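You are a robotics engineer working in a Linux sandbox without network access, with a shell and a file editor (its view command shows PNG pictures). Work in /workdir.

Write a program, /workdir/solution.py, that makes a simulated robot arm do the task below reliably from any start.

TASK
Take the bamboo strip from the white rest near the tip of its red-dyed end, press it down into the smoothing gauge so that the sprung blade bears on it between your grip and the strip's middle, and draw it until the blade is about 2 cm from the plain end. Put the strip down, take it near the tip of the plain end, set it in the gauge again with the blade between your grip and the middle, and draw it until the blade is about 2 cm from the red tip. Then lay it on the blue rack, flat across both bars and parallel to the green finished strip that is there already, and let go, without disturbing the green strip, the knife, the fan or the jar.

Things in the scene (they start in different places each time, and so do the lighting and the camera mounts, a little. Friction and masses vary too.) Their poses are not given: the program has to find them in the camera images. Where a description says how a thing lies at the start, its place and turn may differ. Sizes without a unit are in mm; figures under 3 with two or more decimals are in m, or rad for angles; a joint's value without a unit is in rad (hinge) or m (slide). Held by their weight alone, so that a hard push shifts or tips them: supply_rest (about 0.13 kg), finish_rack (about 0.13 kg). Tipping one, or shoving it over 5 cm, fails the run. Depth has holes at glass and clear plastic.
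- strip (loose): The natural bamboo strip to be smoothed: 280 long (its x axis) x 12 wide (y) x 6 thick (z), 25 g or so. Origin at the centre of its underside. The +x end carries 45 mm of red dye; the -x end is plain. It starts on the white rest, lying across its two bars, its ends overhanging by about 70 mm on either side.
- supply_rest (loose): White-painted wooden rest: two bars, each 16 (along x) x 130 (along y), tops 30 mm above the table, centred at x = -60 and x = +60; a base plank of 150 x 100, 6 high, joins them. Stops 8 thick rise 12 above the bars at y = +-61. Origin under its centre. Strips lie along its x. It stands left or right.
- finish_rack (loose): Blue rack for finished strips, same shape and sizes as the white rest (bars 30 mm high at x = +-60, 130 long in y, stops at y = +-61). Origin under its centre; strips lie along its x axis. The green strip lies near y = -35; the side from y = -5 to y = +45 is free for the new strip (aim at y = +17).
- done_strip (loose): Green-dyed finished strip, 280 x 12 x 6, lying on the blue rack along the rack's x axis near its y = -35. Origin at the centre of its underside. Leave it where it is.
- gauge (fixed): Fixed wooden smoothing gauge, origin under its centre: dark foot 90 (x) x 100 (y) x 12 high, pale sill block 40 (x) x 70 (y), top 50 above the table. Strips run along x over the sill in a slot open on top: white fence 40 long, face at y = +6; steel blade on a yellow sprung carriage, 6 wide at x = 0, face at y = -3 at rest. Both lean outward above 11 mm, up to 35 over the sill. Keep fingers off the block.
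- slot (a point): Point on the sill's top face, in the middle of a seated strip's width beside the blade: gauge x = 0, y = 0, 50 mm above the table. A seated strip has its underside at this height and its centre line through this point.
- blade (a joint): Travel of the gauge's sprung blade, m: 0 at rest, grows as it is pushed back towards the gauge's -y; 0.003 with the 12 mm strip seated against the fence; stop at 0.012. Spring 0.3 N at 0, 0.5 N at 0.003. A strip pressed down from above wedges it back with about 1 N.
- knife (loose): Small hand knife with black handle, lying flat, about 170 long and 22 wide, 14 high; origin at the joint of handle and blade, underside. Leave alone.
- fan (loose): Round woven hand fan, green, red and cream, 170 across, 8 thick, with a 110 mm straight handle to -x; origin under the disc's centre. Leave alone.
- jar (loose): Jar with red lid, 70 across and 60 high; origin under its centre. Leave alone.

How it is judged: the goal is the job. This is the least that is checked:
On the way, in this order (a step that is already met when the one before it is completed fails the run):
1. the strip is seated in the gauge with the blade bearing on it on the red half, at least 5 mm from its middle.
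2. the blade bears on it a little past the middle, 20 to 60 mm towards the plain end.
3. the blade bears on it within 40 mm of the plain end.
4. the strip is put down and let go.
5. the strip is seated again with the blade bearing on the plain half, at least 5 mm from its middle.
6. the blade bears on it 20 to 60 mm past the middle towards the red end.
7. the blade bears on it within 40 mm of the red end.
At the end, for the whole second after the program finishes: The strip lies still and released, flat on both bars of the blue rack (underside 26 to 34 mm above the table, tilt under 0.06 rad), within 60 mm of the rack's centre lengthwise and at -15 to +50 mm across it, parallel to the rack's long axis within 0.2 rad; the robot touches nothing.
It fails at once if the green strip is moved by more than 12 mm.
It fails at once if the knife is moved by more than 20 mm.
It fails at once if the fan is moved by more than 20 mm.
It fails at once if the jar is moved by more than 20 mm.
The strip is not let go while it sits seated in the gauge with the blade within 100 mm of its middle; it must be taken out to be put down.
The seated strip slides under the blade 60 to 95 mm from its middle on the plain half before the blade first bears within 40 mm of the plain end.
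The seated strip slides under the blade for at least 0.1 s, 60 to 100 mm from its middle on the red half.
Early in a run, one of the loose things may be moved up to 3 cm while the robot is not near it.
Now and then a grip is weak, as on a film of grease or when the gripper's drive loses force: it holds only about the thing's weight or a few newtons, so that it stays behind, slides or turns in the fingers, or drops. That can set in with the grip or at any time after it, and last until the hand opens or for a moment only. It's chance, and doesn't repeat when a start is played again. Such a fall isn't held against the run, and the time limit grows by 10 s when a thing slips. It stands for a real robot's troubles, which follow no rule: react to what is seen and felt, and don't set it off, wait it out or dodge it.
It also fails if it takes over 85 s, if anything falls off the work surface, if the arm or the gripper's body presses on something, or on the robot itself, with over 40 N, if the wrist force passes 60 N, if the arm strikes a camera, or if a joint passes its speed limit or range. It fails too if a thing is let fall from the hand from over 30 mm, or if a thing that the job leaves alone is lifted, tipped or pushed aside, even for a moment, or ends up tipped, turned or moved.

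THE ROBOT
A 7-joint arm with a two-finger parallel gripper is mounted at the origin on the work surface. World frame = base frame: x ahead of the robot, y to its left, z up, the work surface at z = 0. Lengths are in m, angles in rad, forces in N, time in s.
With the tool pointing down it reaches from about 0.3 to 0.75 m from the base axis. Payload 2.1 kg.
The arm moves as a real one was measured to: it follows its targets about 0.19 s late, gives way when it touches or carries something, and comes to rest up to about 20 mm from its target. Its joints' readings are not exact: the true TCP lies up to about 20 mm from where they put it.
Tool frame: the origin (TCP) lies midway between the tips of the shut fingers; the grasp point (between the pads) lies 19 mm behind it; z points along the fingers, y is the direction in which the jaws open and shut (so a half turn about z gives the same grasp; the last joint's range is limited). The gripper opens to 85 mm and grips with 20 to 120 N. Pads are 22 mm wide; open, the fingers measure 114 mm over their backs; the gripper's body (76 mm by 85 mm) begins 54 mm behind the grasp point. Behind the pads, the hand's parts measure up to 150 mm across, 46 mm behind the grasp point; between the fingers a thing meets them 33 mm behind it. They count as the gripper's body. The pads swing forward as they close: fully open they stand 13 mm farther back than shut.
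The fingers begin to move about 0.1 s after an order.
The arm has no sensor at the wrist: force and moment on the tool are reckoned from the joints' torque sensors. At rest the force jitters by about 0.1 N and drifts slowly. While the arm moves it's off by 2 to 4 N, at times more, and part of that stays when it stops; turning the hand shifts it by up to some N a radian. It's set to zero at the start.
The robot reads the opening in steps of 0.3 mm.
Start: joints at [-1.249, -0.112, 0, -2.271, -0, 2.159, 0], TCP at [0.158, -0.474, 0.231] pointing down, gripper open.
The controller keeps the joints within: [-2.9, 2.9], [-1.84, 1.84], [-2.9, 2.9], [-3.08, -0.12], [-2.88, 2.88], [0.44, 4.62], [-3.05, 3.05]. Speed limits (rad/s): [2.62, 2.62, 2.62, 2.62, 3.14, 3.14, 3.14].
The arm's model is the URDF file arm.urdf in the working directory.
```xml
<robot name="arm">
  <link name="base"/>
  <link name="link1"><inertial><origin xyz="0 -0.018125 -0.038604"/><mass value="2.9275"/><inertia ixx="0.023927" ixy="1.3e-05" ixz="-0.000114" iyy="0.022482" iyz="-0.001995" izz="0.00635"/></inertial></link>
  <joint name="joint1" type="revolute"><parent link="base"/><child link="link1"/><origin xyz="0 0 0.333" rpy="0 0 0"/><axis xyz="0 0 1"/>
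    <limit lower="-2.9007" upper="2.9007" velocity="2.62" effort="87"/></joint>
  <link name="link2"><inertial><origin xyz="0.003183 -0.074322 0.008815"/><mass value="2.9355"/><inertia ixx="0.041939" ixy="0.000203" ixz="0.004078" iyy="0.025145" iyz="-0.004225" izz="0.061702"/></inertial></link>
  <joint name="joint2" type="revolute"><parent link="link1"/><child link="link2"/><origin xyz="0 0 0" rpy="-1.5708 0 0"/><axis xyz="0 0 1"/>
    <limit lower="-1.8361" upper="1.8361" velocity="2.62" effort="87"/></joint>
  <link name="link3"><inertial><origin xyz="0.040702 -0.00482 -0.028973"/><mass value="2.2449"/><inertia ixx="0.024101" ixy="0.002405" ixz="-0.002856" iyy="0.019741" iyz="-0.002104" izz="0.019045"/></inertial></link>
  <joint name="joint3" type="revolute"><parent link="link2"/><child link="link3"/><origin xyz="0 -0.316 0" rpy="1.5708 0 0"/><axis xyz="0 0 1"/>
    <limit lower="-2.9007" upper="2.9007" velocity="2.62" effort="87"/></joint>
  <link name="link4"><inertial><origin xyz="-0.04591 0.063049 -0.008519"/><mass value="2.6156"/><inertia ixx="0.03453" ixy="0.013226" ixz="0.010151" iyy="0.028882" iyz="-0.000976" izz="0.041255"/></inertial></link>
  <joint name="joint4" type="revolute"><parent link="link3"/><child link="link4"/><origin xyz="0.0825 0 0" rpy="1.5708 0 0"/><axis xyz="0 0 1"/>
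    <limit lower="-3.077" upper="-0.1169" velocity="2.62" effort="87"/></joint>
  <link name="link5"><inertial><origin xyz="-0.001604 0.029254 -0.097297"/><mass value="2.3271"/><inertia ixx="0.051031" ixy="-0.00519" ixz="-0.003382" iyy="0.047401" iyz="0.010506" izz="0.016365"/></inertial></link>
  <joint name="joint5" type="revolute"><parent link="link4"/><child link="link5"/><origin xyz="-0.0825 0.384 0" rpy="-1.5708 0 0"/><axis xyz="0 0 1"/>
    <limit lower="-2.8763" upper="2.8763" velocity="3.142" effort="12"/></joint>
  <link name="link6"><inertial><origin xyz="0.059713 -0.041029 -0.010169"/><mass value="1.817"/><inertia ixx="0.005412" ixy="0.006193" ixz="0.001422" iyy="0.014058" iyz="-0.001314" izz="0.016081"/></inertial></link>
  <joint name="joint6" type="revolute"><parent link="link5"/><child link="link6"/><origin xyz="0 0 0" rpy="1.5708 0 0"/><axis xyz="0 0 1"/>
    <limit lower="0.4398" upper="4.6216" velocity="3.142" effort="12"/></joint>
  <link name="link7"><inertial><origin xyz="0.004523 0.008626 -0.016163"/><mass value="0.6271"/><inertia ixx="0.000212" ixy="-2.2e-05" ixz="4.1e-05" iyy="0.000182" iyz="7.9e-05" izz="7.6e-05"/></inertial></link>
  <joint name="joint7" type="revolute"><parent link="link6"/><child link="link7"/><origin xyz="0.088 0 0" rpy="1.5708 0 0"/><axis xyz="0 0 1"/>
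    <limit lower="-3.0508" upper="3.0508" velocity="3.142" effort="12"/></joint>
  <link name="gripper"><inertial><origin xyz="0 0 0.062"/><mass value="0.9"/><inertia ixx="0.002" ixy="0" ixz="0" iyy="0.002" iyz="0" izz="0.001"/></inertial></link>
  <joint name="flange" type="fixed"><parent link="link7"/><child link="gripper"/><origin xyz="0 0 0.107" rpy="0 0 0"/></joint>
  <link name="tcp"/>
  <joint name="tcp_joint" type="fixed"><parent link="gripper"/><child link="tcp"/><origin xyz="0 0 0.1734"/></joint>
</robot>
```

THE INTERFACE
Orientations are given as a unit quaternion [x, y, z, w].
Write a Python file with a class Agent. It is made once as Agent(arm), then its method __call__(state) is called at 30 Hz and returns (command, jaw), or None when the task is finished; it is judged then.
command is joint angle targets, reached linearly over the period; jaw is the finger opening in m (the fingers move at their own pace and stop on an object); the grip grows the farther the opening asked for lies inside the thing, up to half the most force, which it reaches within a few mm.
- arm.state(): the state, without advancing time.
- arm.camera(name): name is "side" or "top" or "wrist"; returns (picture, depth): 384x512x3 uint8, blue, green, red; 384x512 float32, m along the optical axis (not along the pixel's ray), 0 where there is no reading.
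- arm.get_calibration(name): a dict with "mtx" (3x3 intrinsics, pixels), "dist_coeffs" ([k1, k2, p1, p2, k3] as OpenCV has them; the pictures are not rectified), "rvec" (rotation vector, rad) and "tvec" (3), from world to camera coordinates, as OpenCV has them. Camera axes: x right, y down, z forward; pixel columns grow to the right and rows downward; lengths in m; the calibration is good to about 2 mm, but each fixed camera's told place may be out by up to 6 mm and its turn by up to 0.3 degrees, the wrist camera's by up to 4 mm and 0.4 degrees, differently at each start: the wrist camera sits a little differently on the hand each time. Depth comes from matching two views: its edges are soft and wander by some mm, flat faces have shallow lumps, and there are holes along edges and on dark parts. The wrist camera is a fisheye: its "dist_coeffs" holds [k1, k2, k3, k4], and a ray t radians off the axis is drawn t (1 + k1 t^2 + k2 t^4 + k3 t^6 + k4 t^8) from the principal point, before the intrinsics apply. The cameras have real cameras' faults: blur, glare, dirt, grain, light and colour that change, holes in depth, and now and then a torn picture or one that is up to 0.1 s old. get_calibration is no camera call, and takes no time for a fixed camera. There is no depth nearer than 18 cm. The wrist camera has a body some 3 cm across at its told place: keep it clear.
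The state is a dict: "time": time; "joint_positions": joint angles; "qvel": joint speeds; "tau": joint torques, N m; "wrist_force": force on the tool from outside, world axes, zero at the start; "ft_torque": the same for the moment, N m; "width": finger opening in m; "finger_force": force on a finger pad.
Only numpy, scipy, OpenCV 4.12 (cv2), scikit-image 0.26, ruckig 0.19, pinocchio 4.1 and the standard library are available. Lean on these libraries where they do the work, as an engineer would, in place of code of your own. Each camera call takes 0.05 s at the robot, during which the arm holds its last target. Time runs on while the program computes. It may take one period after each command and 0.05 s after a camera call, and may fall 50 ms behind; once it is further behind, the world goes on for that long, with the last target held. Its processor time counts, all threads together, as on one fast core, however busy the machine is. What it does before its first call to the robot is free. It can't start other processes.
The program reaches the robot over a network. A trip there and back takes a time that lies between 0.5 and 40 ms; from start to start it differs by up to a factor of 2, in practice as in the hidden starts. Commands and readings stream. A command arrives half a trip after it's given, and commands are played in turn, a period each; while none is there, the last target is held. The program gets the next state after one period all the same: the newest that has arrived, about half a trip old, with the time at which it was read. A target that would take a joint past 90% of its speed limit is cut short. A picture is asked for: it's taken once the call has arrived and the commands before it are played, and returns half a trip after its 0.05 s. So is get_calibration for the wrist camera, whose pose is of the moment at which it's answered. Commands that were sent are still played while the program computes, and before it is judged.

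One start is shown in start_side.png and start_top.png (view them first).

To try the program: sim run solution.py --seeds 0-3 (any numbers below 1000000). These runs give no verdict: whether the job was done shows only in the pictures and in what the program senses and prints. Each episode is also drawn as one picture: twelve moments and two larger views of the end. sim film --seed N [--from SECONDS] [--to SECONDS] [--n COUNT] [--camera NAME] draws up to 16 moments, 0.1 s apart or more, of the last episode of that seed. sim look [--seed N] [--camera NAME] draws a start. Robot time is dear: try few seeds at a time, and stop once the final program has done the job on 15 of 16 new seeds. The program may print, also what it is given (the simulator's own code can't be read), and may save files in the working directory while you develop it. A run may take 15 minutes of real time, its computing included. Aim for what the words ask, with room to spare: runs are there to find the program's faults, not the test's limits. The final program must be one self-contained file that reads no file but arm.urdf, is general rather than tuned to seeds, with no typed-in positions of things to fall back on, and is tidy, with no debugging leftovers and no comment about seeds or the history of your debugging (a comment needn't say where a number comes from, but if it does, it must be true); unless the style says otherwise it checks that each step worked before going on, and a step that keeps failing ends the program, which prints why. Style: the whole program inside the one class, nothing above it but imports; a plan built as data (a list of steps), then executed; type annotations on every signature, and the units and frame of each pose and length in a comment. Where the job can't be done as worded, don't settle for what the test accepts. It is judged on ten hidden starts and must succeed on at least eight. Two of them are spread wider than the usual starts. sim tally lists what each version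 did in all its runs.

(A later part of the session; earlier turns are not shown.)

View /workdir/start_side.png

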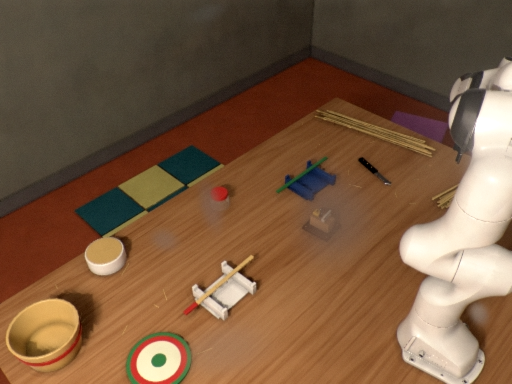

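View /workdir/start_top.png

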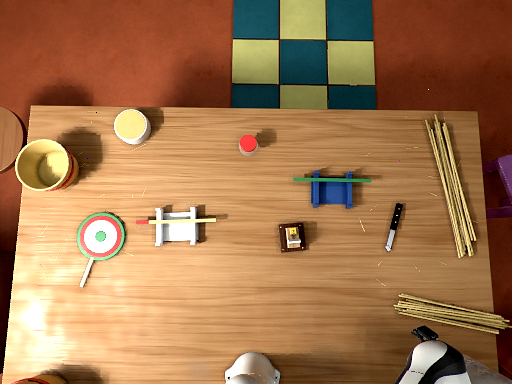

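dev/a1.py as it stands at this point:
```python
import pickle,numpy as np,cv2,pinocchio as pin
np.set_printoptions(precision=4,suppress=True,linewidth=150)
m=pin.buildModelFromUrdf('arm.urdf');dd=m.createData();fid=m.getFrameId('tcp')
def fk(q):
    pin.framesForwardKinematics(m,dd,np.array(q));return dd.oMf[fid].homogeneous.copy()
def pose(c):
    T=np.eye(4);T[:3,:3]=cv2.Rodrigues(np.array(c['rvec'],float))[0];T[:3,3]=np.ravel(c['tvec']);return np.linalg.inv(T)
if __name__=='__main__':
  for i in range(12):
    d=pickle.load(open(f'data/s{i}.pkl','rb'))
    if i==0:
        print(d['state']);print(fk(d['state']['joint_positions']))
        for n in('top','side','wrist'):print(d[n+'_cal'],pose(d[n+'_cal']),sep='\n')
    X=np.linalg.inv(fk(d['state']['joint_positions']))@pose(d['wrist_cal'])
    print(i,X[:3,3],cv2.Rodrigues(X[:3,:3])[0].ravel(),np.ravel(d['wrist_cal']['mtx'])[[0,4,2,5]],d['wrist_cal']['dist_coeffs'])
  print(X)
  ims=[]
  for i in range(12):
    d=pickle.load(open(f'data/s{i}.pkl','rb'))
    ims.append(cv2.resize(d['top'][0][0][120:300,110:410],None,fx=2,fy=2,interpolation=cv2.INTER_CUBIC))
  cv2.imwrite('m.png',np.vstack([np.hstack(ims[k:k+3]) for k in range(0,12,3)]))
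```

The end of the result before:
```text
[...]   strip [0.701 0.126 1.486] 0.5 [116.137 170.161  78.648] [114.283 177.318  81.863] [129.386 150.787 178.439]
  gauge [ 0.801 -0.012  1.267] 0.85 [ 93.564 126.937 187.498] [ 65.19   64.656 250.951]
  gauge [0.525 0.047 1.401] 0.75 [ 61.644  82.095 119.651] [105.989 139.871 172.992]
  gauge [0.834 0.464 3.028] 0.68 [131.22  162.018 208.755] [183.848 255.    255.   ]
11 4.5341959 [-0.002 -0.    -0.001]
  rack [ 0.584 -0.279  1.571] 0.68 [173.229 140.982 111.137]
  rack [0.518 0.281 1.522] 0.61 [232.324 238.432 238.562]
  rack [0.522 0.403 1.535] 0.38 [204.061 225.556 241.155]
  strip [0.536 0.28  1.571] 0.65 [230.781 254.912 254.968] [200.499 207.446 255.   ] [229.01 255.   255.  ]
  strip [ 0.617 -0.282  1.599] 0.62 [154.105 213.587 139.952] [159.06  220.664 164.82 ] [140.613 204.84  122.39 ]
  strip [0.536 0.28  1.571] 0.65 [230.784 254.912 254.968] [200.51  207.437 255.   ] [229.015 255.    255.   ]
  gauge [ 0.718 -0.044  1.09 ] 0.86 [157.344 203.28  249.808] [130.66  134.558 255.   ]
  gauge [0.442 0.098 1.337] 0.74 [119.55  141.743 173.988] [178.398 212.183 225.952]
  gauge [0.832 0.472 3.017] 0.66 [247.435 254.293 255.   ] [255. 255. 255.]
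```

```bash
cd /workdir; cat > dev/base.py <<'E'
import numpy as np, pickle, time, cv2, pinocchio as pin
class Base:
    def __init__(s,arm):
        s.arm=arm;s.m=pin.buildModelFromUrdf('arm.urdf');s.d=s.m.createData();s.f=s.m.getFrameId('tcp')
        s.g=None;s.log=[];s.shots=[];s.jaw=.085;s.I=np.zeros(7)
    def fk(s,q):
        pin.framesForwardKinematics(s.m,s.d,q);return s.d.oMf[s.f].homogeneous.copy()
    def ik(s,T,q):
        q=q.copy()
        for _ in range(30):
            C=s.fk(q);e=np.r_[T[:3,3]-C[:3,3],pin.log3(T[:3,:3]@C[:3,:3].T)]
            if np.abs(e).max()<1e-6:break
            J=pin.computeFrameJacobian(s.m,s.d,q,s.f,pin.LOCAL_WORLD_ALIGNED);k=[0,1,3,4,5,6]
            q[k]+=np.clip(np.linalg.solve(J[:,k],e),-.4,.4)
        return q
    def T(s,p,yaw):
        c,n=np.cos(yaw),np.sin(yaw);T=np.eye(4);T[:3,:3]=[[c,n,0],[n,-c,0],[0,0,-1]];T[:3,3]=p;return T
    def __call__(s,st):
        s.st=st
        if s.g is None: s.q=st['joint_positions'].copy();s.g=s.run()
        try: next(s.g)
        except StopIteration:
            pickle.dump((s.log,s.shots),open(f'data/{s.name}.pkl','wb'));return None
        s.log.append(dict(st,ref=s.q.copy(),cmd=s.q+s.I));return s.q+s.I,s.jaw
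    def move(s,p,yaw,dur):
        C=s.fk(s.q);p0=C[:3,3];y0=np.arctan2(C[1,0],C[0,0]);n=int(dur*30)
        for i in range(1,n+1):
            u=i/n;u=u**3*(10-15*u+6*u*u);s.q=s.ik(s.T(p0+(np.array(p)-p0)*u,y0+(yaw-y0)*u),s.q);yield
    def wait(s,t,ki=0):
        for _ in range(int(t*30)):
            s.I+=ki/30*(s.q-s.st['joint_positions']);yield
    def snap(s,tag,cams=('wrist',)):
        d={'tag':tag,'st':s.arm.state()}
        for c in cams:d[c]=s.arm.camera(c);d[c+'_cal']=s.arm.get_calibration(c)
        s.shots.append(d)
E
cat dev/base.py > dev/e1.py; cat >> dev/e1.py <<'E'
class Agent(Base):
    name='e1'
    def run(s):
        g=np.array([.494,.011]);a=1.55;u=np.array([np.cos(a),np.sin(a)]);A=('wrist','top','side')
        def look(p,yaw,dur,tag):
            yield from s.move(p,yaw,dur);yield from s.wait(.7);yield from s.wait(1.2,2.5);s.snap(tag,A)
        yield from look([*(g+.08*u),.2],a,3,'g200')
        yield from look([*(g+.08*u),.11],a,1,'g110')
        s.jaw=0.012
        yield from look([*(g+.08*u),.07],a,1,'g70')
        yield from look([*(g+.16*u),.07],a,1.5,'g70b')
        yield from look([*(g+.245*u),.07],a,1.5,'g70c')
        yield from s.move([*(g+.1*u),.14],a,1.5)
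        yield from look([*(g+[-.09,0]),.08],np.pi-.02,1.5,'gfront')
        yield from s.move([*(g+[-.09,0]),.14],np.pi-.02,.8)
        s.jaw=.04
        c=np.array([.662,-.258]);b=1.45;v=np.array([np.cos(b),np.sin(b)])
        yield from look([*(c+.125*v),.13],b,2,'s130')
        yield from look([*(c+.125*v),.07],b,1,'s70')
        yield from s.move([*(c+.125*v),.14],b,.8)
        yield from look([*(g-.08*u),.14],a-np.pi,3,'r140')
        yield from look([*(g-.08*u),.07],a-np.pi,1,'r70')
        yield from look([*(g-.245*u),.07],a-np.pi,2,'r70c')
E
sim run dev/e1.py --seeds 3
cat > dev/a3.py <<'E'
from a1 import *
import sys
log,shots=pickle.load(open('data/e1.pkl','rb'))
ims=[]
for d in shots:
    im=d['wrist'][0].copy();cv2.putText(im,d['tag'],(10,30),0,1,(255,255,255),2);ims.append(im)
while len(ims)%4:ims.append(0*im)
cv2.imwrite('m.png',np.vstack([np.hstack(ims[k:k+4]) for k in range(0,len(ims),4)]))
for l in log[:400:4]:
    print('%.2f'%l['time'],(fk(l['ref'])[:3,3]*1e3).round(1),((fk(l['joint_positions'])-fk(l['ref']))[:3,3]*1e3).round(1),((l['joint_positions']-l['cmd'])*1e3).round(1),l['wrist_force'].round(1),l['ft_torque'].round(2))
E
python3 dev/a3.py
```

View /workdir/m.png

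```text
seed 3: ran (46.13 s, 0.06 s of it while the program computed)
  peaks (forces smoothed over 0.04 s; joint_speed as a share of its limit): {'wrist_N': 1.01, 'joint_speed': 0.68}
seed 3 drawn, picture: /workdir/pics/film_13_3.png
1 run
0.00 [ 158.2 -474.4  230.2] [-0. -0.  0.] [-0.   1.5  0.   2.1  0.  -2.7 -0. ] [0. 0. 0.] [-0.   -0.01 -0.01]
0.12 [ 158.7 -473.5  230.2] [-0.6 -0.9  0. ] [-1.6  3.4 -0.   4.4  0.  -3.1  2.8] [-0.1  0.  -0.1] [ 0.02  0.02 -0.  ]
0.26 [ 161.1 -469.6  230. ] [-2.9 -4.8  0.1] [-8.6 12.1 -0.  14.5  0.  -4.7 15.3] [-0.3  0.3  0.2] [ 0.01  0.02 -0.01]
0.39 [ 166.3 -460.8  229.5] [ -7.9 -13.3   0.5] [-23.9  30.7   0.   36.1   0.   -8.1  42.3] [-0.3 -0.1  0.2] [-0.    0.03 -0.01]
0.53 [ 175.  -446.3  228.7] [-13.8 -25.3  -0.4] [-44.2  61.   -0.   67.6   0.  -12.9  74.1] [-0.9 -1.8 -0.3] [-0.12  0.07 -0.01]
0.66 [ 187.4 -425.4  227.6] [-19.3 -38.8  -2.8] [-67.6  99.5   0.  103.5   0.  -18.5 105.8] [-1.  -1.3 -1.6] [-0.05  0.08 -0.03]
0.79 [ 203.7 -398.1  226.1] [-24.7 -51.9  -4.3] [-94.3 133.5  -0.  134.   -0.  -23.4 135.3] [-1.5 -1.3 -2.1] [-0.08  0.11 -0.03]
0.93 [ 223.5 -364.9  224.4] [-29.6 -63.6  -3.8] [-124.6  155.8   -0.   153.5   -0.   -26.4  159.5] [-0.5 -2.  -2.6] [-0.07  0.08 -0.03]
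1.06 [ 246.5 -326.5  222.3] [-33.9 -73.2  -2.3] [-157.9  164.     0.1  159.     0.   -27.1  175.8] [-0.6 -1.1 -1.8] [-0.06  0.07 -0.01]
1.19 [ 271.8 -284.   220. ] [-37.3 -80.3  -0.6] [-192.2  156.3    0.7  149.2    0.   -26.8  183.8] [-2.1 -1.8 -1.3] [-0.12  0.17 -0.08]
1.32 [ 298.9 -238.6  217.6] [-40.  -84.5   0.8] [-223.6  130.7    2.4  124.4   -0.   -28.   185.5] [-1.  -0.9 -0.5] [-0.07  0.06 -0.02]
1.46 [ 326.9 -191.7  215.1] [-42.1 -85.7   1.9] [-245.7   87.4    4.5   87.1    0.   -33.4  185.2] [-1.5 -2.  -1.6] [-0.1   0.18 -0.08]
1.59 [ 354.9 -144.8  212.6] [-44.1 -84.3   3. ] [-252.5   31.2    6.    41.9   -0.   -42.5  187. ] [-2.  -1.3 -1.2] [-0.06  0.18 -0.04]
1.73 [382.  -99.4 210.2] [-45.2 -81.    4. ] [-242.   -27.2    6.4   -5.8   -0.   -47.5  192.2] [-1.3 -2.2 -0.1] [-0.14  0.12 -0.08]
1.86 [407.4 -56.9 207.9] [-46.1 -75.4   5.4] [-217.3  -82.5    6.6  -53.2    0.   -46.1  198.4] [-0.9 -1.4 -1.6] [-0.1   0.13 -0.04]
1.99 [430.3 -18.5 205.9] [-48.7 -67.5   5.3] [-183.9 -131.     6.6 -103.1    0.   -33.8  201. ] [-1.5 -0.6 -1.8] [-0.07  0.18 -0.03]
2.12 [450.1  14.7 204.1] [-49.  -59.2   5.6] [-148.5 -155.1    6.5 -132.9    0.   -22.2  195.4] [-2.4 -1.2 -1.8] [-0.14  0.27 -0.01]
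2.26 [466.4  42.  202.6] [-45.4 -50.5   5.8] [-115.6 -153.4    6.5 -138.8    0.   -13.4  179.4] [-1.4 -1.2 -1.6] [-0.14  0.2   0.  ]
2.39 [478.9  62.9 201.5] [-39.2 -40.8   4.9] [ -86.3 -133.4    6.6 -127.3    0.    -7.4  154.6] [-2.8 -2.2 -0.6] [-0.2   0.22  0.04]
2.52 [487.6  77.4 200.7] [-31.9 -30.3   2.8] [ -60.6 -104.1    6.5 -105.4   -0.    -4.5  124. ] [-2.  -1.7 -0.6] [-0.14  0.16  0.03]
2.66 [492.8  86.1 200.3] [-24.3 -20.    0.5] [-39.  -72.6   6.5 -79.    0.   -2.7  91.5] [-2.6 -2.1 -2. ] [-0.22  0.21  0.09]
2.79 [495.1  90.1 200. ] [-17.2 -10.9  -1.6] [-22.  -44.3   6.6 -53.2   0.   -1.7  61.1] [-0.8 -2.7 -1. ] [-0.22  0.08  0.02]
2.92 [495.7  91.  200. ] [-11.6  -4.3  -3. ] [-10.7 -23.1   6.5 -32.7   0.   -1.5  37.4] [-1.7 -2.  -2. ] [-0.22  0.14  0.06]
3.06 [495.7  91.  200. ] [-8.5 -1.4 -3.6] [ -6.  -11.9   6.5 -21.4  -0.   -1.5  24.2] [-1.4 -1.4 -2.1] [-0.18  0.11  0.05]
3.19 [495.7  91.  200. ] [-7.3 -1.  -3.5] [ -5.7  -8.9   6.5 -18.    0.   -1.5  18.8] [-1.3 -2.3 -1.8] [-0.25  0.12  0.03]
3.33 [495.7  91.  200. ] [-7.1 -0.9 -3.3] [ -5.7  -8.9   6.5 -17.5   0.   -1.5  17.2] [-1.8 -2.6 -1.7] [-0.28  0.15  0.06]
3.46 [495.7  91.  200. ] [-7.1 -0.9 -3.3] [ -5.7  -8.9   6.6 -17.4   0.   -1.5  16.8] [-1.9 -2.8 -1.7] [-0.28  0.17  0.05]
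3.59 [495.7  91.  200. ] [-7.1 -1.  -3.3] [ -5.7  -8.9   6.5 -17.4  -0.   -1.5  16.7] [-1.7 -2.8 -1.7] [-0.26  0.14  0.04]
3.73 [495.7  91.  200. ] [-7.1 -0.9 -3.3] [ -6.6 -10.4   7.6 -20.4   0.   -1.7  19.4] [-1.9 -2.5 -1.6] [-0.27  0.16  0.05]
3.86 [495.7  91.  200. ] [-7.  -0.9 -3.2] [ -8.5 -13.4   9.8 -25.9   0.   -2.2  24.2] [-2.5 -2.4 -1.9] [-0.28  0.18  0.06]
3.99 [495.7  91.  200. ] [-6.  -0.7 -2.2] [-10.5 -16.3  12.  -28.9   0.   -2.7  25. ] [-1.5 -1.7 -2. ] [-0.21  0.14  0.03]
4.12 [495.7  91.  200. ] [-4.1 -0.4 -0.7] [-12.4 -18.3  14.2 -28.7   0.   -3.2  23.7] [-2.6 -2.3 -0.9] [-0.21  0.2   0.09]
4.26 [495.7  91.  200. ] [-2.2 -0.1  0.4] [-14.2 -18.6  16.3 -26.4   0.   -3.7  21.6] [-2.  -1.4 -0.9] [-0.18  0.18  0.08]
4.39 [495.7  91.  200. ] [-0.8  0.1  0.7] [-15.4 -17.1  17.5 -23.4   0.   -4.2  19.6] [-3.4 -2.5 -0.9] [-0.25  0.26  0.11]
4.53 [495.7  91.  200. ] [0.  0.1 0.4] [-15.2 -14.7  17.  -20.7   0.   -4.7  18. ] [-3.3 -2.5 -0.1] [-0.21  0.24  0.11]
4.66 [495.7  91.  200. ] [0.4 0.  0. ] [-14.5 -12.3  16.  -18.6   0.   -5.2  16.9] [-3.3 -1.8 -0.5] [-0.18  0.22  0.11]
4.79 [495.7  91.  200. ] [ 0.5  0.  -0.2] [-13.6 -10.5  15.  -17.2   0.1  -5.7  16.5] [-3.4 -1.6 -0.5] [-0.16  0.25  0.13]
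5.13 [495.7  91.  199.8] [ 0.5  0.1 -0. ] [-12.6 -10.3  14.  -16.4   0.   -6.5  16.2] [-3.4 -1.6 -0.5] [-0.16  0.24  0.13]
5.27 [495.7  91.  194.8] [0.5 0.1 4.9] [-12.5 -17.4  14.  -10.6   0.  -19.4  16.2] [-3.3 -1.4 -0.8] [-0.16  0.27  0.13]
5.40 [495.7  91.  181.1] [ 0.4  0.  18.2] [-12.5 -36.8  14.    4.4   0.  -54.8  16.2] [-3.2 -1.8 -0.4] [-0.16  0.22  0.12]
5.53 [495.7  91.  160.6] [ 1.3  0.2 34.9] [ -12.5  -61.4   13.9   24.     0.  -100.3   16.2] [-1.9 -1.4 -0.5] [-0.19  0.18  0.07]
5.67 [495.7  91.  138.6] [ 4.1  0.7 45. ] [ -12.5  -77.1   13.9   34.8    0.  -123.8   16.3] [-1.9 -1.6  0.3] [-0.18  0.15  0.06]
5.80 [495.7  91.  121. ] [ 5.2  0.9 41.3] [ -12.5  -74.1   13.9   28.9    0.  -114.6   16.2] [-1.2 -2.5 -1. ] [-0.25  0.13  0.03]
5.93 [495.7  91.  111.7] [ 4.9  0.8 26.5] [-12.5 -49.1  13.9  17.3   0.  -81.7  16.3] [-1.7 -1.9 -1.2] [-0.2   0.16  0.05]
6.07 [495.7  91.  110. ] [4.6 0.7 9. ] [-12.5 -14.3  13.9  10.2   0.  -44.9  16.2] [-1.6 -1.6 -1.4] [-0.17  0.11  0.04]
6.20 [495.7  91.  110. ] [ 4.7  0.8 -0.9] [-12.5   7.8  13.9   9.6   0.  -26.2  16.2] [-1.3 -2.  -1.3] [-0.19  0.12  0.06]
6.33 [495.7  91.  110. ] [ 4.6  0.8 -2.7] [-12.5  11.8  13.9   9.6   0.1 -23.   16.2] [-1.3 -2.1  0.1] [-0.15  0.09  0.03]
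6.47 [495.7  91.  110. ] [ 4.9  0.8 -2.6] [-12.5  11.8  13.9   9.5   0.1 -22.3  16.2] [-1.3 -1.8 -0. ] [-0.16  0.08  0.05]
6.60 [495.7  91.  110. ] [ 4.9  0.8 -2.6] [-12.5  11.8  13.9   9.5   0.  -22.2  16.2] [-1.5 -1.7  0.2] [-0.14  0.11  0.04]
6.73 [495.7  91.  110. ] [ 4.9  0.8 -2.6] [-12.5  11.8  13.9   9.5   0.  -22.2  16.2] [-1.3 -1.7  0.1] [-0.14  0.12  0.05]
6.87 [495.7  91.  110. ] [ 4.9  0.8 -2.6] [-12.4  17.9  13.7  16.8   0.  -26.6  15.9] [-1.5 -1.7  0.1] [-0.12  0.12  0.05]
7.00 [495.7  91.  110. ] [ 5.1  0.8 -2.5] [-12.2  26.1  13.5  26.6   0.  -31.7  15.5] [-1.7 -2.   0.4] [-0.12  0.13  0.06]
7.13 [495.7  91.  110. ] [ 5.8  1.  -2.3] [-12.1  34.3  13.3  36.3   0.  -34.5  15.1] [-1.8 -2.7 -0.4] [-0.2   0.13  0.04]
7.27 [495.7  91.  110. ] [ 6.3  1.1 -2.3] [-11.9  42.4  13.1  44.9   0.1 -35.1  14.7] [-1.3 -2.5 -0.2] [-0.22  0.13  0.03]
7.40 [495.7  91.  110. ] [ 5.5  0.9 -2.7] [-11.8  47.9  12.9  48.5   0.  -33.1  14.2] [-1.8 -2.2 -0.9] [-0.2   0.14  0.06]
7.53 [495.7  91.  110. ] [ 3.7  0.6 -2.5] [-11.6  48.4  12.7  46.9   0.1 -30.6  13.8] [-1.5 -2.3 -1.4] [-0.25  0.14  0.04]
7.67 [495.7  91.  110. ] [ 1.8  0.2 -1.6] [-11.5  44.6  12.5  42.1   0.1 -29.   13.4] [-1.  -1.7 -0.7] [-0.17  0.08  0.02]
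7.80 [495.7  91.  110. ] [ 0.2 -0.1 -0.4] [-11.3  38.5  12.3  36.5   0.1 -28.2  13. ] [-1.4 -2.  -1.7] [-0.22  0.13  0.04]
7.93 [495.7  91.  110. ] [-0.9 -0.3  0.6] [-11.2  32.3  12.1  31.3   0.1 -27.9  12.5] [-1.1 -2.  -1.3] [-0.21  0.12  0.03]
8.28 [495.7  91.  109.7] [-1.4 -0.3  1.5] [-11.1  28.6  12.1  28.9   0.1 -28.4  12.5] [-1.6 -1.9 -1.6] [-0.21  0.14  0.06]
8.41 [495.7  91.  106.5] [-1.4 -0.3  4.6] [-11.1  22.1  12.1  30.2   0.1 -36.2  12.4] [-1.2 -2.1 -1.5] [-0.24  0.13  0.03]
8.54 [495.7  91.   99.5] [-1.5 -0.4 11.2] [-11.1   7.4  12.1  31.6   0.1 -51.3  12.5] [-1.5 -2.  -1.7] [-0.23  0.15  0.06]
8.68 [495.7  91.   90. ] [-2.3 -0.5 19.1] [-11.1 -13.2  12.1  28.7   0.1 -66.1  12.4] [-1.4 -1.2 -1.6] [-0.18  0.14  0.06]
8.81 [495.7  91.   80.5] [-3.9 -0.8 24.7] [-11.1 -32.1  12.   20.2   0.1 -72.7  12.5] [-1.7 -1.5 -0.9] [-0.16  0.17  0.08]
8.94 [495.7  91.   73.5] [-5.1 -1.  24.3] [-11.1 -36.2  12.   12.3   0.  -66.6  12.4] [-1.3 -1.2 -1.2] [-0.19  0.14  0.04]
9.07 [495.7  91.   70.3] [-5.6 -1.1 18.2] [-11.1 -23.9  12.1   8.3   0.1 -50.9  12.5] [-2.2 -1.  -1.5] [-0.18  0.2   0.08]
9.21 [495.7  91.   70. ] [-5.8 -1.1 10.7] [-11.1  -6.3  12.1   8.    0.1 -35.1  12.4] [-2.9 -2.1 -1.4] [-0.21  0.23  0.09]
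9.34 [495.7  91.   70. ] [-6.1 -1.2  6.6] [-11.1   3.4  12.1   7.9   0.1 -27.4  12.5] [-3.  -1.6 -1.9] [-0.21  0.25  0.1 ]
9.47 [495.7  91.   70. ] [-6.1 -1.2  6. ] [-11.1   4.7  12.1   7.9   0.1 -26.3  12.5] [-2.7 -1.9 -1.7] [-0.23  0.22  0.08]
9.61 [495.7  91.   70. ] [-6.  -1.2  6.1] [-11.1   4.7  12.    8.    0.1 -26.   12.4] [-2.8 -1.8 -1.5] [-0.2   0.22  0.09]
9.74 [495.7  91.   70. ] [-6.  -1.2  6.1] [-11.2   4.7  12.    8.    0.1 -26.   12.4] [-2.6 -1.8 -1.6] [-0.19  0.23  0.1 ]
9.88 [495.7  91.   70. ] [-6.1 -1.2  6.1] [-11.1   4.7  12.1   7.9   0.1 -26.   12.4] [-2.8 -1.8 -1.5] [-0.22  0.22  0.09]
10.01 [495.7  91.   70. ] [-6.  -1.2  6.1] [-11.   -5.7  11.8  -0.9   0.1 -25.2  12. ] [-2.6 -1.9 -1.5] [-0.2   0.22  0.09]
10.14 [495.7  91.   70. ] [-6.  -1.2  6.1] [-10.8 -16.1  11.6  -9.9   0.1 -24.5  11.6] [-2.7 -1.7 -1.3] [-0.22  0.21  0.09]
10.28 [495.7  91.   70. ] [-6.1 -1.2  5.5] [-10.6 -25.2  11.4 -18.8   0.1 -22.9  11.2] [-2.4 -2.3 -1.7] [-0.25  0.22  0.09]
10.41 [495.7  91.   70. ] [-6.2 -1.2  3.9] [-10.5 -30.3  11.2 -27.    0.1 -19.1  10.8] [-2.9 -1.4 -2.3] [-0.22  0.26  0.1 ]
10.54 [495.7  91.   70. ] [-5.3 -1.1  1.9] [-10.4 -29.8  11.  -30.1   0.1 -16.3  10.4] [-2.7 -1.2 -1. ] [-0.17  0.23  0.1 ]
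10.68 [495.7  91.   70. ] [-3.3 -0.7  0.3] [-10.2 -25.   10.8 -27.6   0.1 -14.3   9.9] [-2.4 -1.9 -2.1] [-0.24  0.21  0.08]
10.81 [495.7  91.   70. ] [-1.  -0.3 -0.9] [-10.1 -18.2  10.6 -22.4   0.1 -12.3   9.5] [-2.  -2.3 -1.5] [-0.25  0.17  0.07]
10.94 [495.7  91.   70. ] [ 0.8  0.1 -1.5] [ -9.9 -11.8  10.4 -17.    0.1 -10.3   9.1] [-2.1 -1.6 -0.9] [-0.16  0.17  0.08]
11.07 [495.7  91.   70. ] [ 1.9  0.2 -1.6] [ -9.7  -7.3  10.2 -13.1   0.1  -8.3   8.7] [-1.8 -1.8 -1.5] [-0.2   0.17  0.05]
11.42 [495.7  91.5  70. ] [ 2.3 -0.2 -1.4] [-10.7  -7.3  10.2 -12.6   0.1  -8.1   7.7] [-2.  -2.  -1.5] [-0.21  0.18  0.07]
11.55 [495.7  94.4  70. ] [ 2.2 -3.1 -1.4] [-16.3  -8.7  10.2 -14.6   0.1  -7.5   2.1] [-2.  -2.  -1.6] [-0.23  0.18  0.07]
11.68 [495.9 100.7  70. ] [ 2.1 -8.9 -1.3] [-27.5 -11.8  10.2 -19.1   0.1  -5.9 -10.2] [-2.2 -2.1 -2. ] [-0.24  0.19  0.07]
11.82 [496.1 110.5  70. ] [  2.  -15.7  -1. ] [-40.5 -16.8  10.2 -25.6   0.1  -3.3 -28.9] [-2.4 -2.8 -2.1] [-0.29  0.21  0.06]
11.95 [496.3 122.7  70. ] [  1.9 -21.4  -0.5] [-51.3 -22.4  10.2 -32.9   0.1   0.3 -51.2] [-0.5 -1.7 -1.8] [-0.21  0.09  0.  ]
12.08 [496.6 136.   70. ] [  2.  -24.4  -0.2] [-56.6 -26.5  10.2 -39.1   0.1   4.6 -62.1] [-1.5 -2.7 -1.5] [-0.29  0.14  0.03]
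12.22 [496.9 148.6  70. ] [  2.1 -23.8  -0.2] [-55.1 -28.5  10.2 -42.9   0.1   9.1 -62.5] [-2.8 -2.2 -1.7] [-0.24  0.24  0.1 ]
12.35 [497.1 159.1  70. ] [  2.4 -20.2  -0.4] [-48.1 -27.7  10.2 -43.3   0.1  13.1 -56.5] [-2.3 -1.9 -1.3] [-0.21  0.22  0.08]
12.48 [497.2 166.3  70. ] [  2.8 -14.5  -0.7] [-37.6 -24.2  10.2 -40.    0.1  16.1 -46.8] [-2.  -1.3 -2.5] [-0.21  0.2   0.07]
12.62 [497.3 170.   70. ] [ 3.4 -8.1 -1.1] [-26.1 -18.8  10.2 -33.9   0.1  17.6 -35.7] [-1.1 -1.8 -2.9] [-0.27  0.14  0.03]
12.75 [497.3 171.   70. ] [ 4.  -2.4 -1.5] [-16.2 -13.   10.2 -27.    0.1  18.  -26.2] [-2.4 -2.4 -1.7] [-0.23  0.23  0.08]
12.88 [497.3 171.   70. ] [ 4.6  0.5 -1.9] [-11.4  -9.1  10.2 -22.4   0.1  18.  -21.4] [-2.9 -1.1 -1.3] [-0.16  0.26  0.12]
13.02 [497.3 171.   70. ] [ 5.   0.8 -2.1] [-11.   -7.5  10.1 -20.7   0.1  18.  -20.9] [-2.3 -1.6 -1.8] [-0.2   0.22  0.09]
13.15 [497.3 171.   70. ] [ 5.1  0.9 -2.1] [-11.   -7.3  10.2 -20.4   0.1  18.  -20.8] [-2.5 -1.5 -2. ] [-0.22  0.22  0.09]
13.28 [497.3 171.   70. ] [ 5.1  0.9 -2.1] [-11.   -7.3  10.1 -20.5   0.1  18.  -20.8] [-2.5 -1.7 -1.8] [-0.22  0.23  0.08]
13.42 [497.3 171.   70. ] [ 5.1  0.9 -2.1] [-11.   -7.3  10.1 -20.4   0.1  18.  -20.9] [-2.6 -1.6 -2. ] [-0.22  0.25  0.08]
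13.55 [497.3 171.   70. ] [ 5.1  0.9 -2.1] [-11.1  -6.2  10.  -21.1   0.1  23.4 -26. ] [-2.4 -1.4 -1.8] [-0.2   0.22  0.08]
13.68 [497.3 171.   70. ] [ 5.1  0.9 -2.1] [-11.4  -3.9   9.8 -22.3   0.1  34.2 -34.9] [-2.4 -1.5 -1.6] [-0.2   0.23  0.08]
13.82 [497.3 171.   70. ] [ 5.   0.8 -2.1] [-11.6  -1.6   9.5 -23.5   0.1  44.3 -36.6] [-2.4 -1.7 -1.1] [-0.19  0.22  0.09]
```

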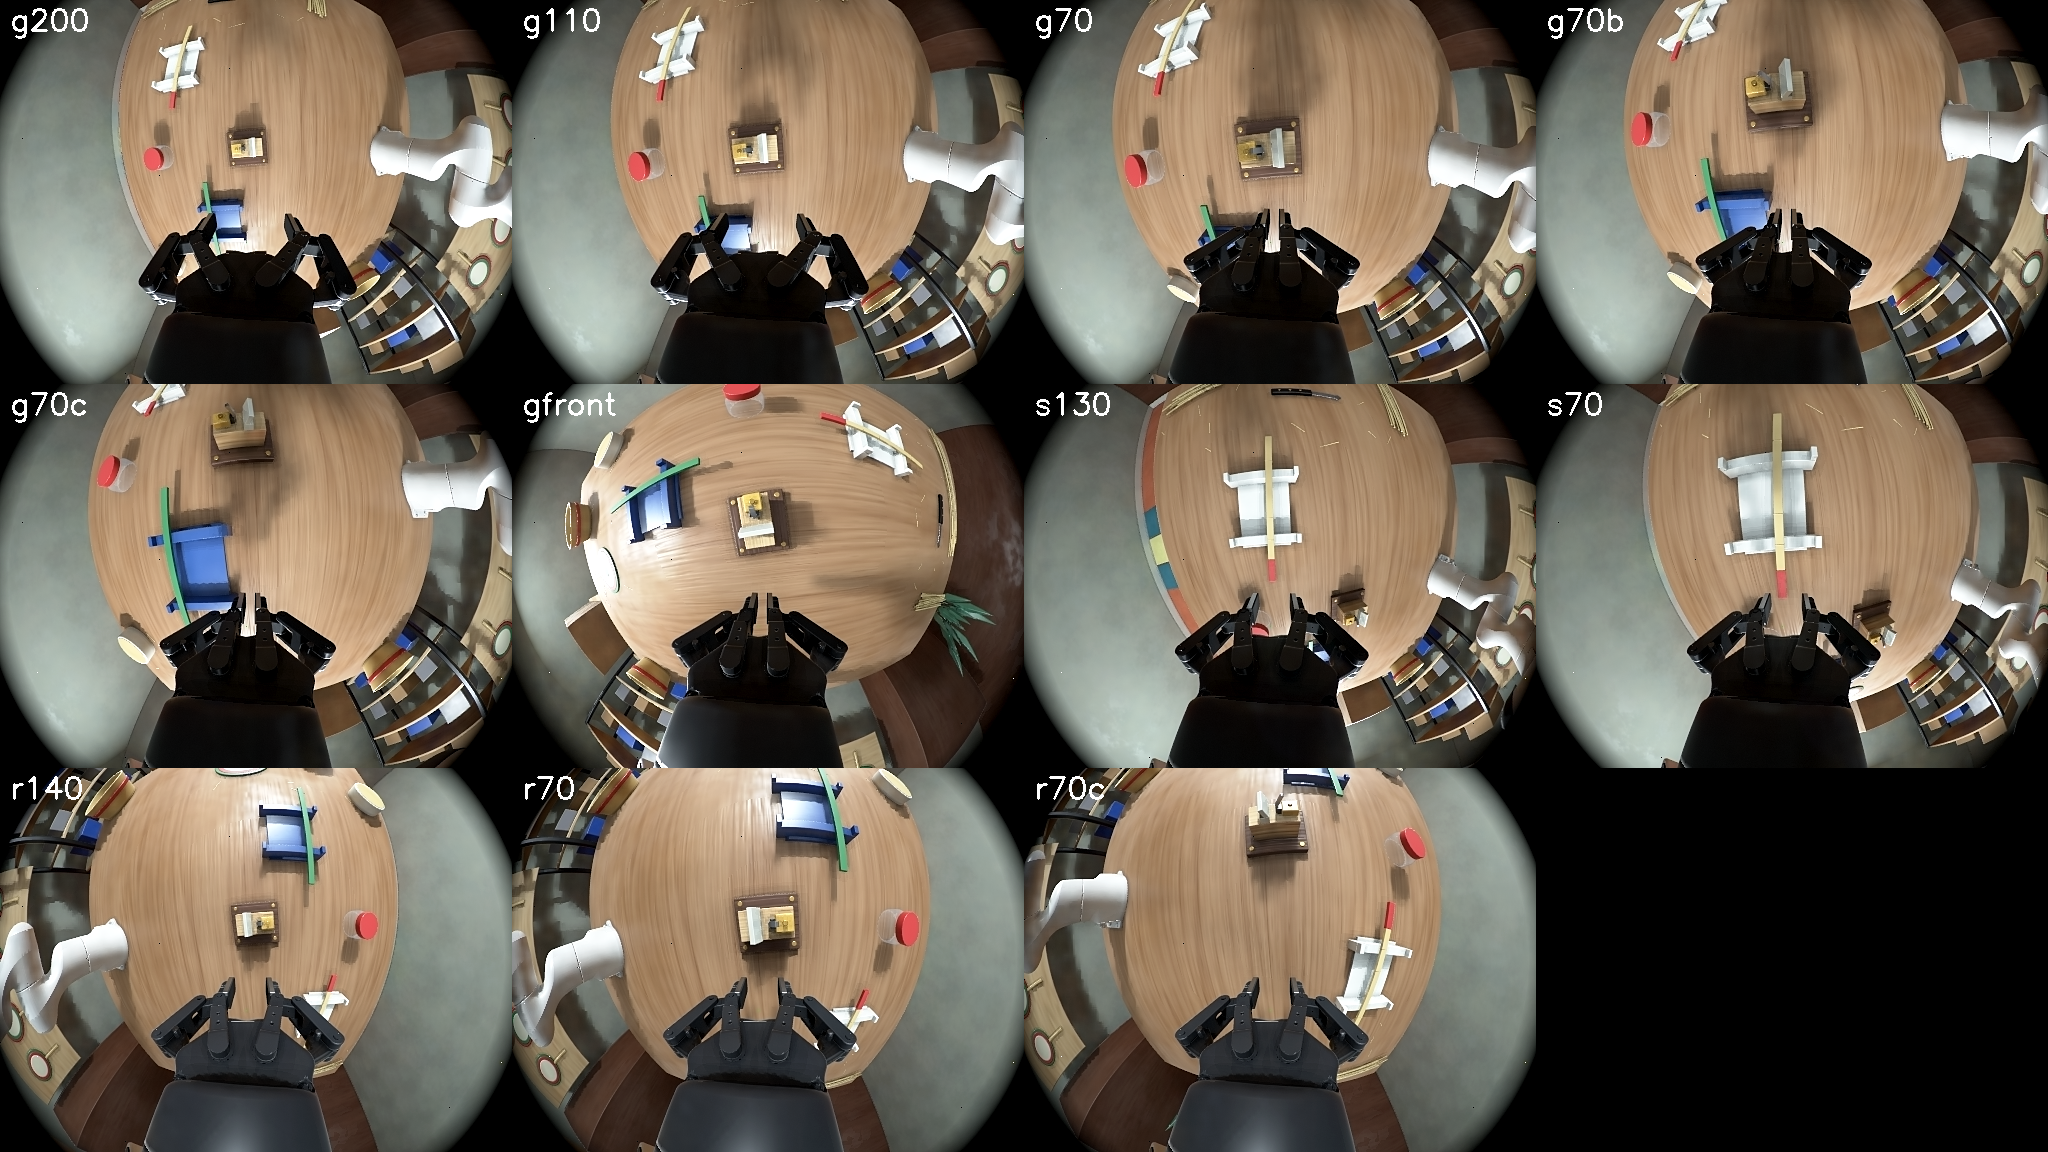

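```bash
cd /workdir; cat > dev/a4.py <<'E'
from a1 import *
log,shots=pickle.load(open('data/e1.pkl','rb'))
S={d['tag']:d for d in shots}
ims=[]
for t,(u,v) in dict(g70=(245,148),g70b=(242,95),g70c=(242,55),gfront=(247,137),r70=(255,155),r70c=(252,58)).items():
    ims.append(cv2.resize(S[t]['wrist'][0][v-50:v+50,u-50:u+50],None,fx=6,fy=6,interpolation=cv2.INTER_CUBIC))
for t,(u,v) in dict(g70=(250,235),s70=(245,225),g200=(250,235)).items():
    ims.append(cv2.resize(S[t]['wrist'][0][v-50:v+50,u-50:u+50],None,fx=6,fy=6,interpolation=cv2.INTER_CUBIC))
cv2.imwrite('m.png',np.vstack([np.hstack(ims[k:k+3]) for k in range(0,len(ims),3)]))
# joint regression
t=np.array([l['time'] for l in log]);q=np.array([l['joint_positions'] for l in log]);c=np.array([l['cmd'] for l in log]);v=np.array([l['qvel'] for l in log])
a=np.gradient(v,t,axis=0)
for dl in(.03,.05,.07):
  for j in (0,1,3,5,6):
    cc=np.interp(t-dl,t,c[:,j]);k=abs(v[:,j])>.01
    A=np.c_[v[k,j],np.sign(v[k,j]),a[k,j],np.ones(k.sum())];x=np.linalg.lstsq(A,(cc-q[:,j])[k],rcond=None)[0]
    print(dl,j,x,np.std(A@x-(cc-q[:,j])[k]))
E
python3 dev/a4.py
```

View /workdir/m.png

```text
0.03 0 [ 0.1869  0.0138  0.0204 -0.0014] 0.0037952516672528987
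0.03 1 [ 0.244   0.0205  0.0356 -0.0128] 0.009794227982718003
0.03 3 [ 0.2592  0.0217  0.0281 -0.0027] 0.010442944300866112
0.03 5 [ 0.1843  0.0288  0.019  -0.0015] 0.007248655265835461
0.03 6 [0.2065 0.0214 0.0151 0.0004] 0.007826679368155398
0.05 0 [ 0.1679  0.0137  0.0169 -0.0015] 0.0037496585740520666
0.05 1 [ 0.229   0.0202  0.0317 -0.0129] 0.008950686396310121
0.05 3 [ 0.2416  0.0215  0.0238 -0.0027] 0.010092842663847577
0.05 5 [ 0.1716  0.0284  0.0164 -0.0016] 0.0069138137315765515
0.05 6 [0.1875 0.0212 0.0116 0.0005] 0.0069351586478935455
0.07 0 [ 0.1488  0.0136  0.0137 -0.0016] 0.0037484144815246177
0.07 1 [ 0.2137  0.0199  0.0279 -0.013 ] 0.008227490111714341
0.07 3 [ 0.2239  0.0213  0.0196 -0.0027] 0.009821264267049346
0.07 5 [ 0.1585  0.028   0.0139 -0.0016] 0.006655974209972026
0.07 6 [0.1684 0.0209 0.0083 0.0005] 0.006240226768435636
```

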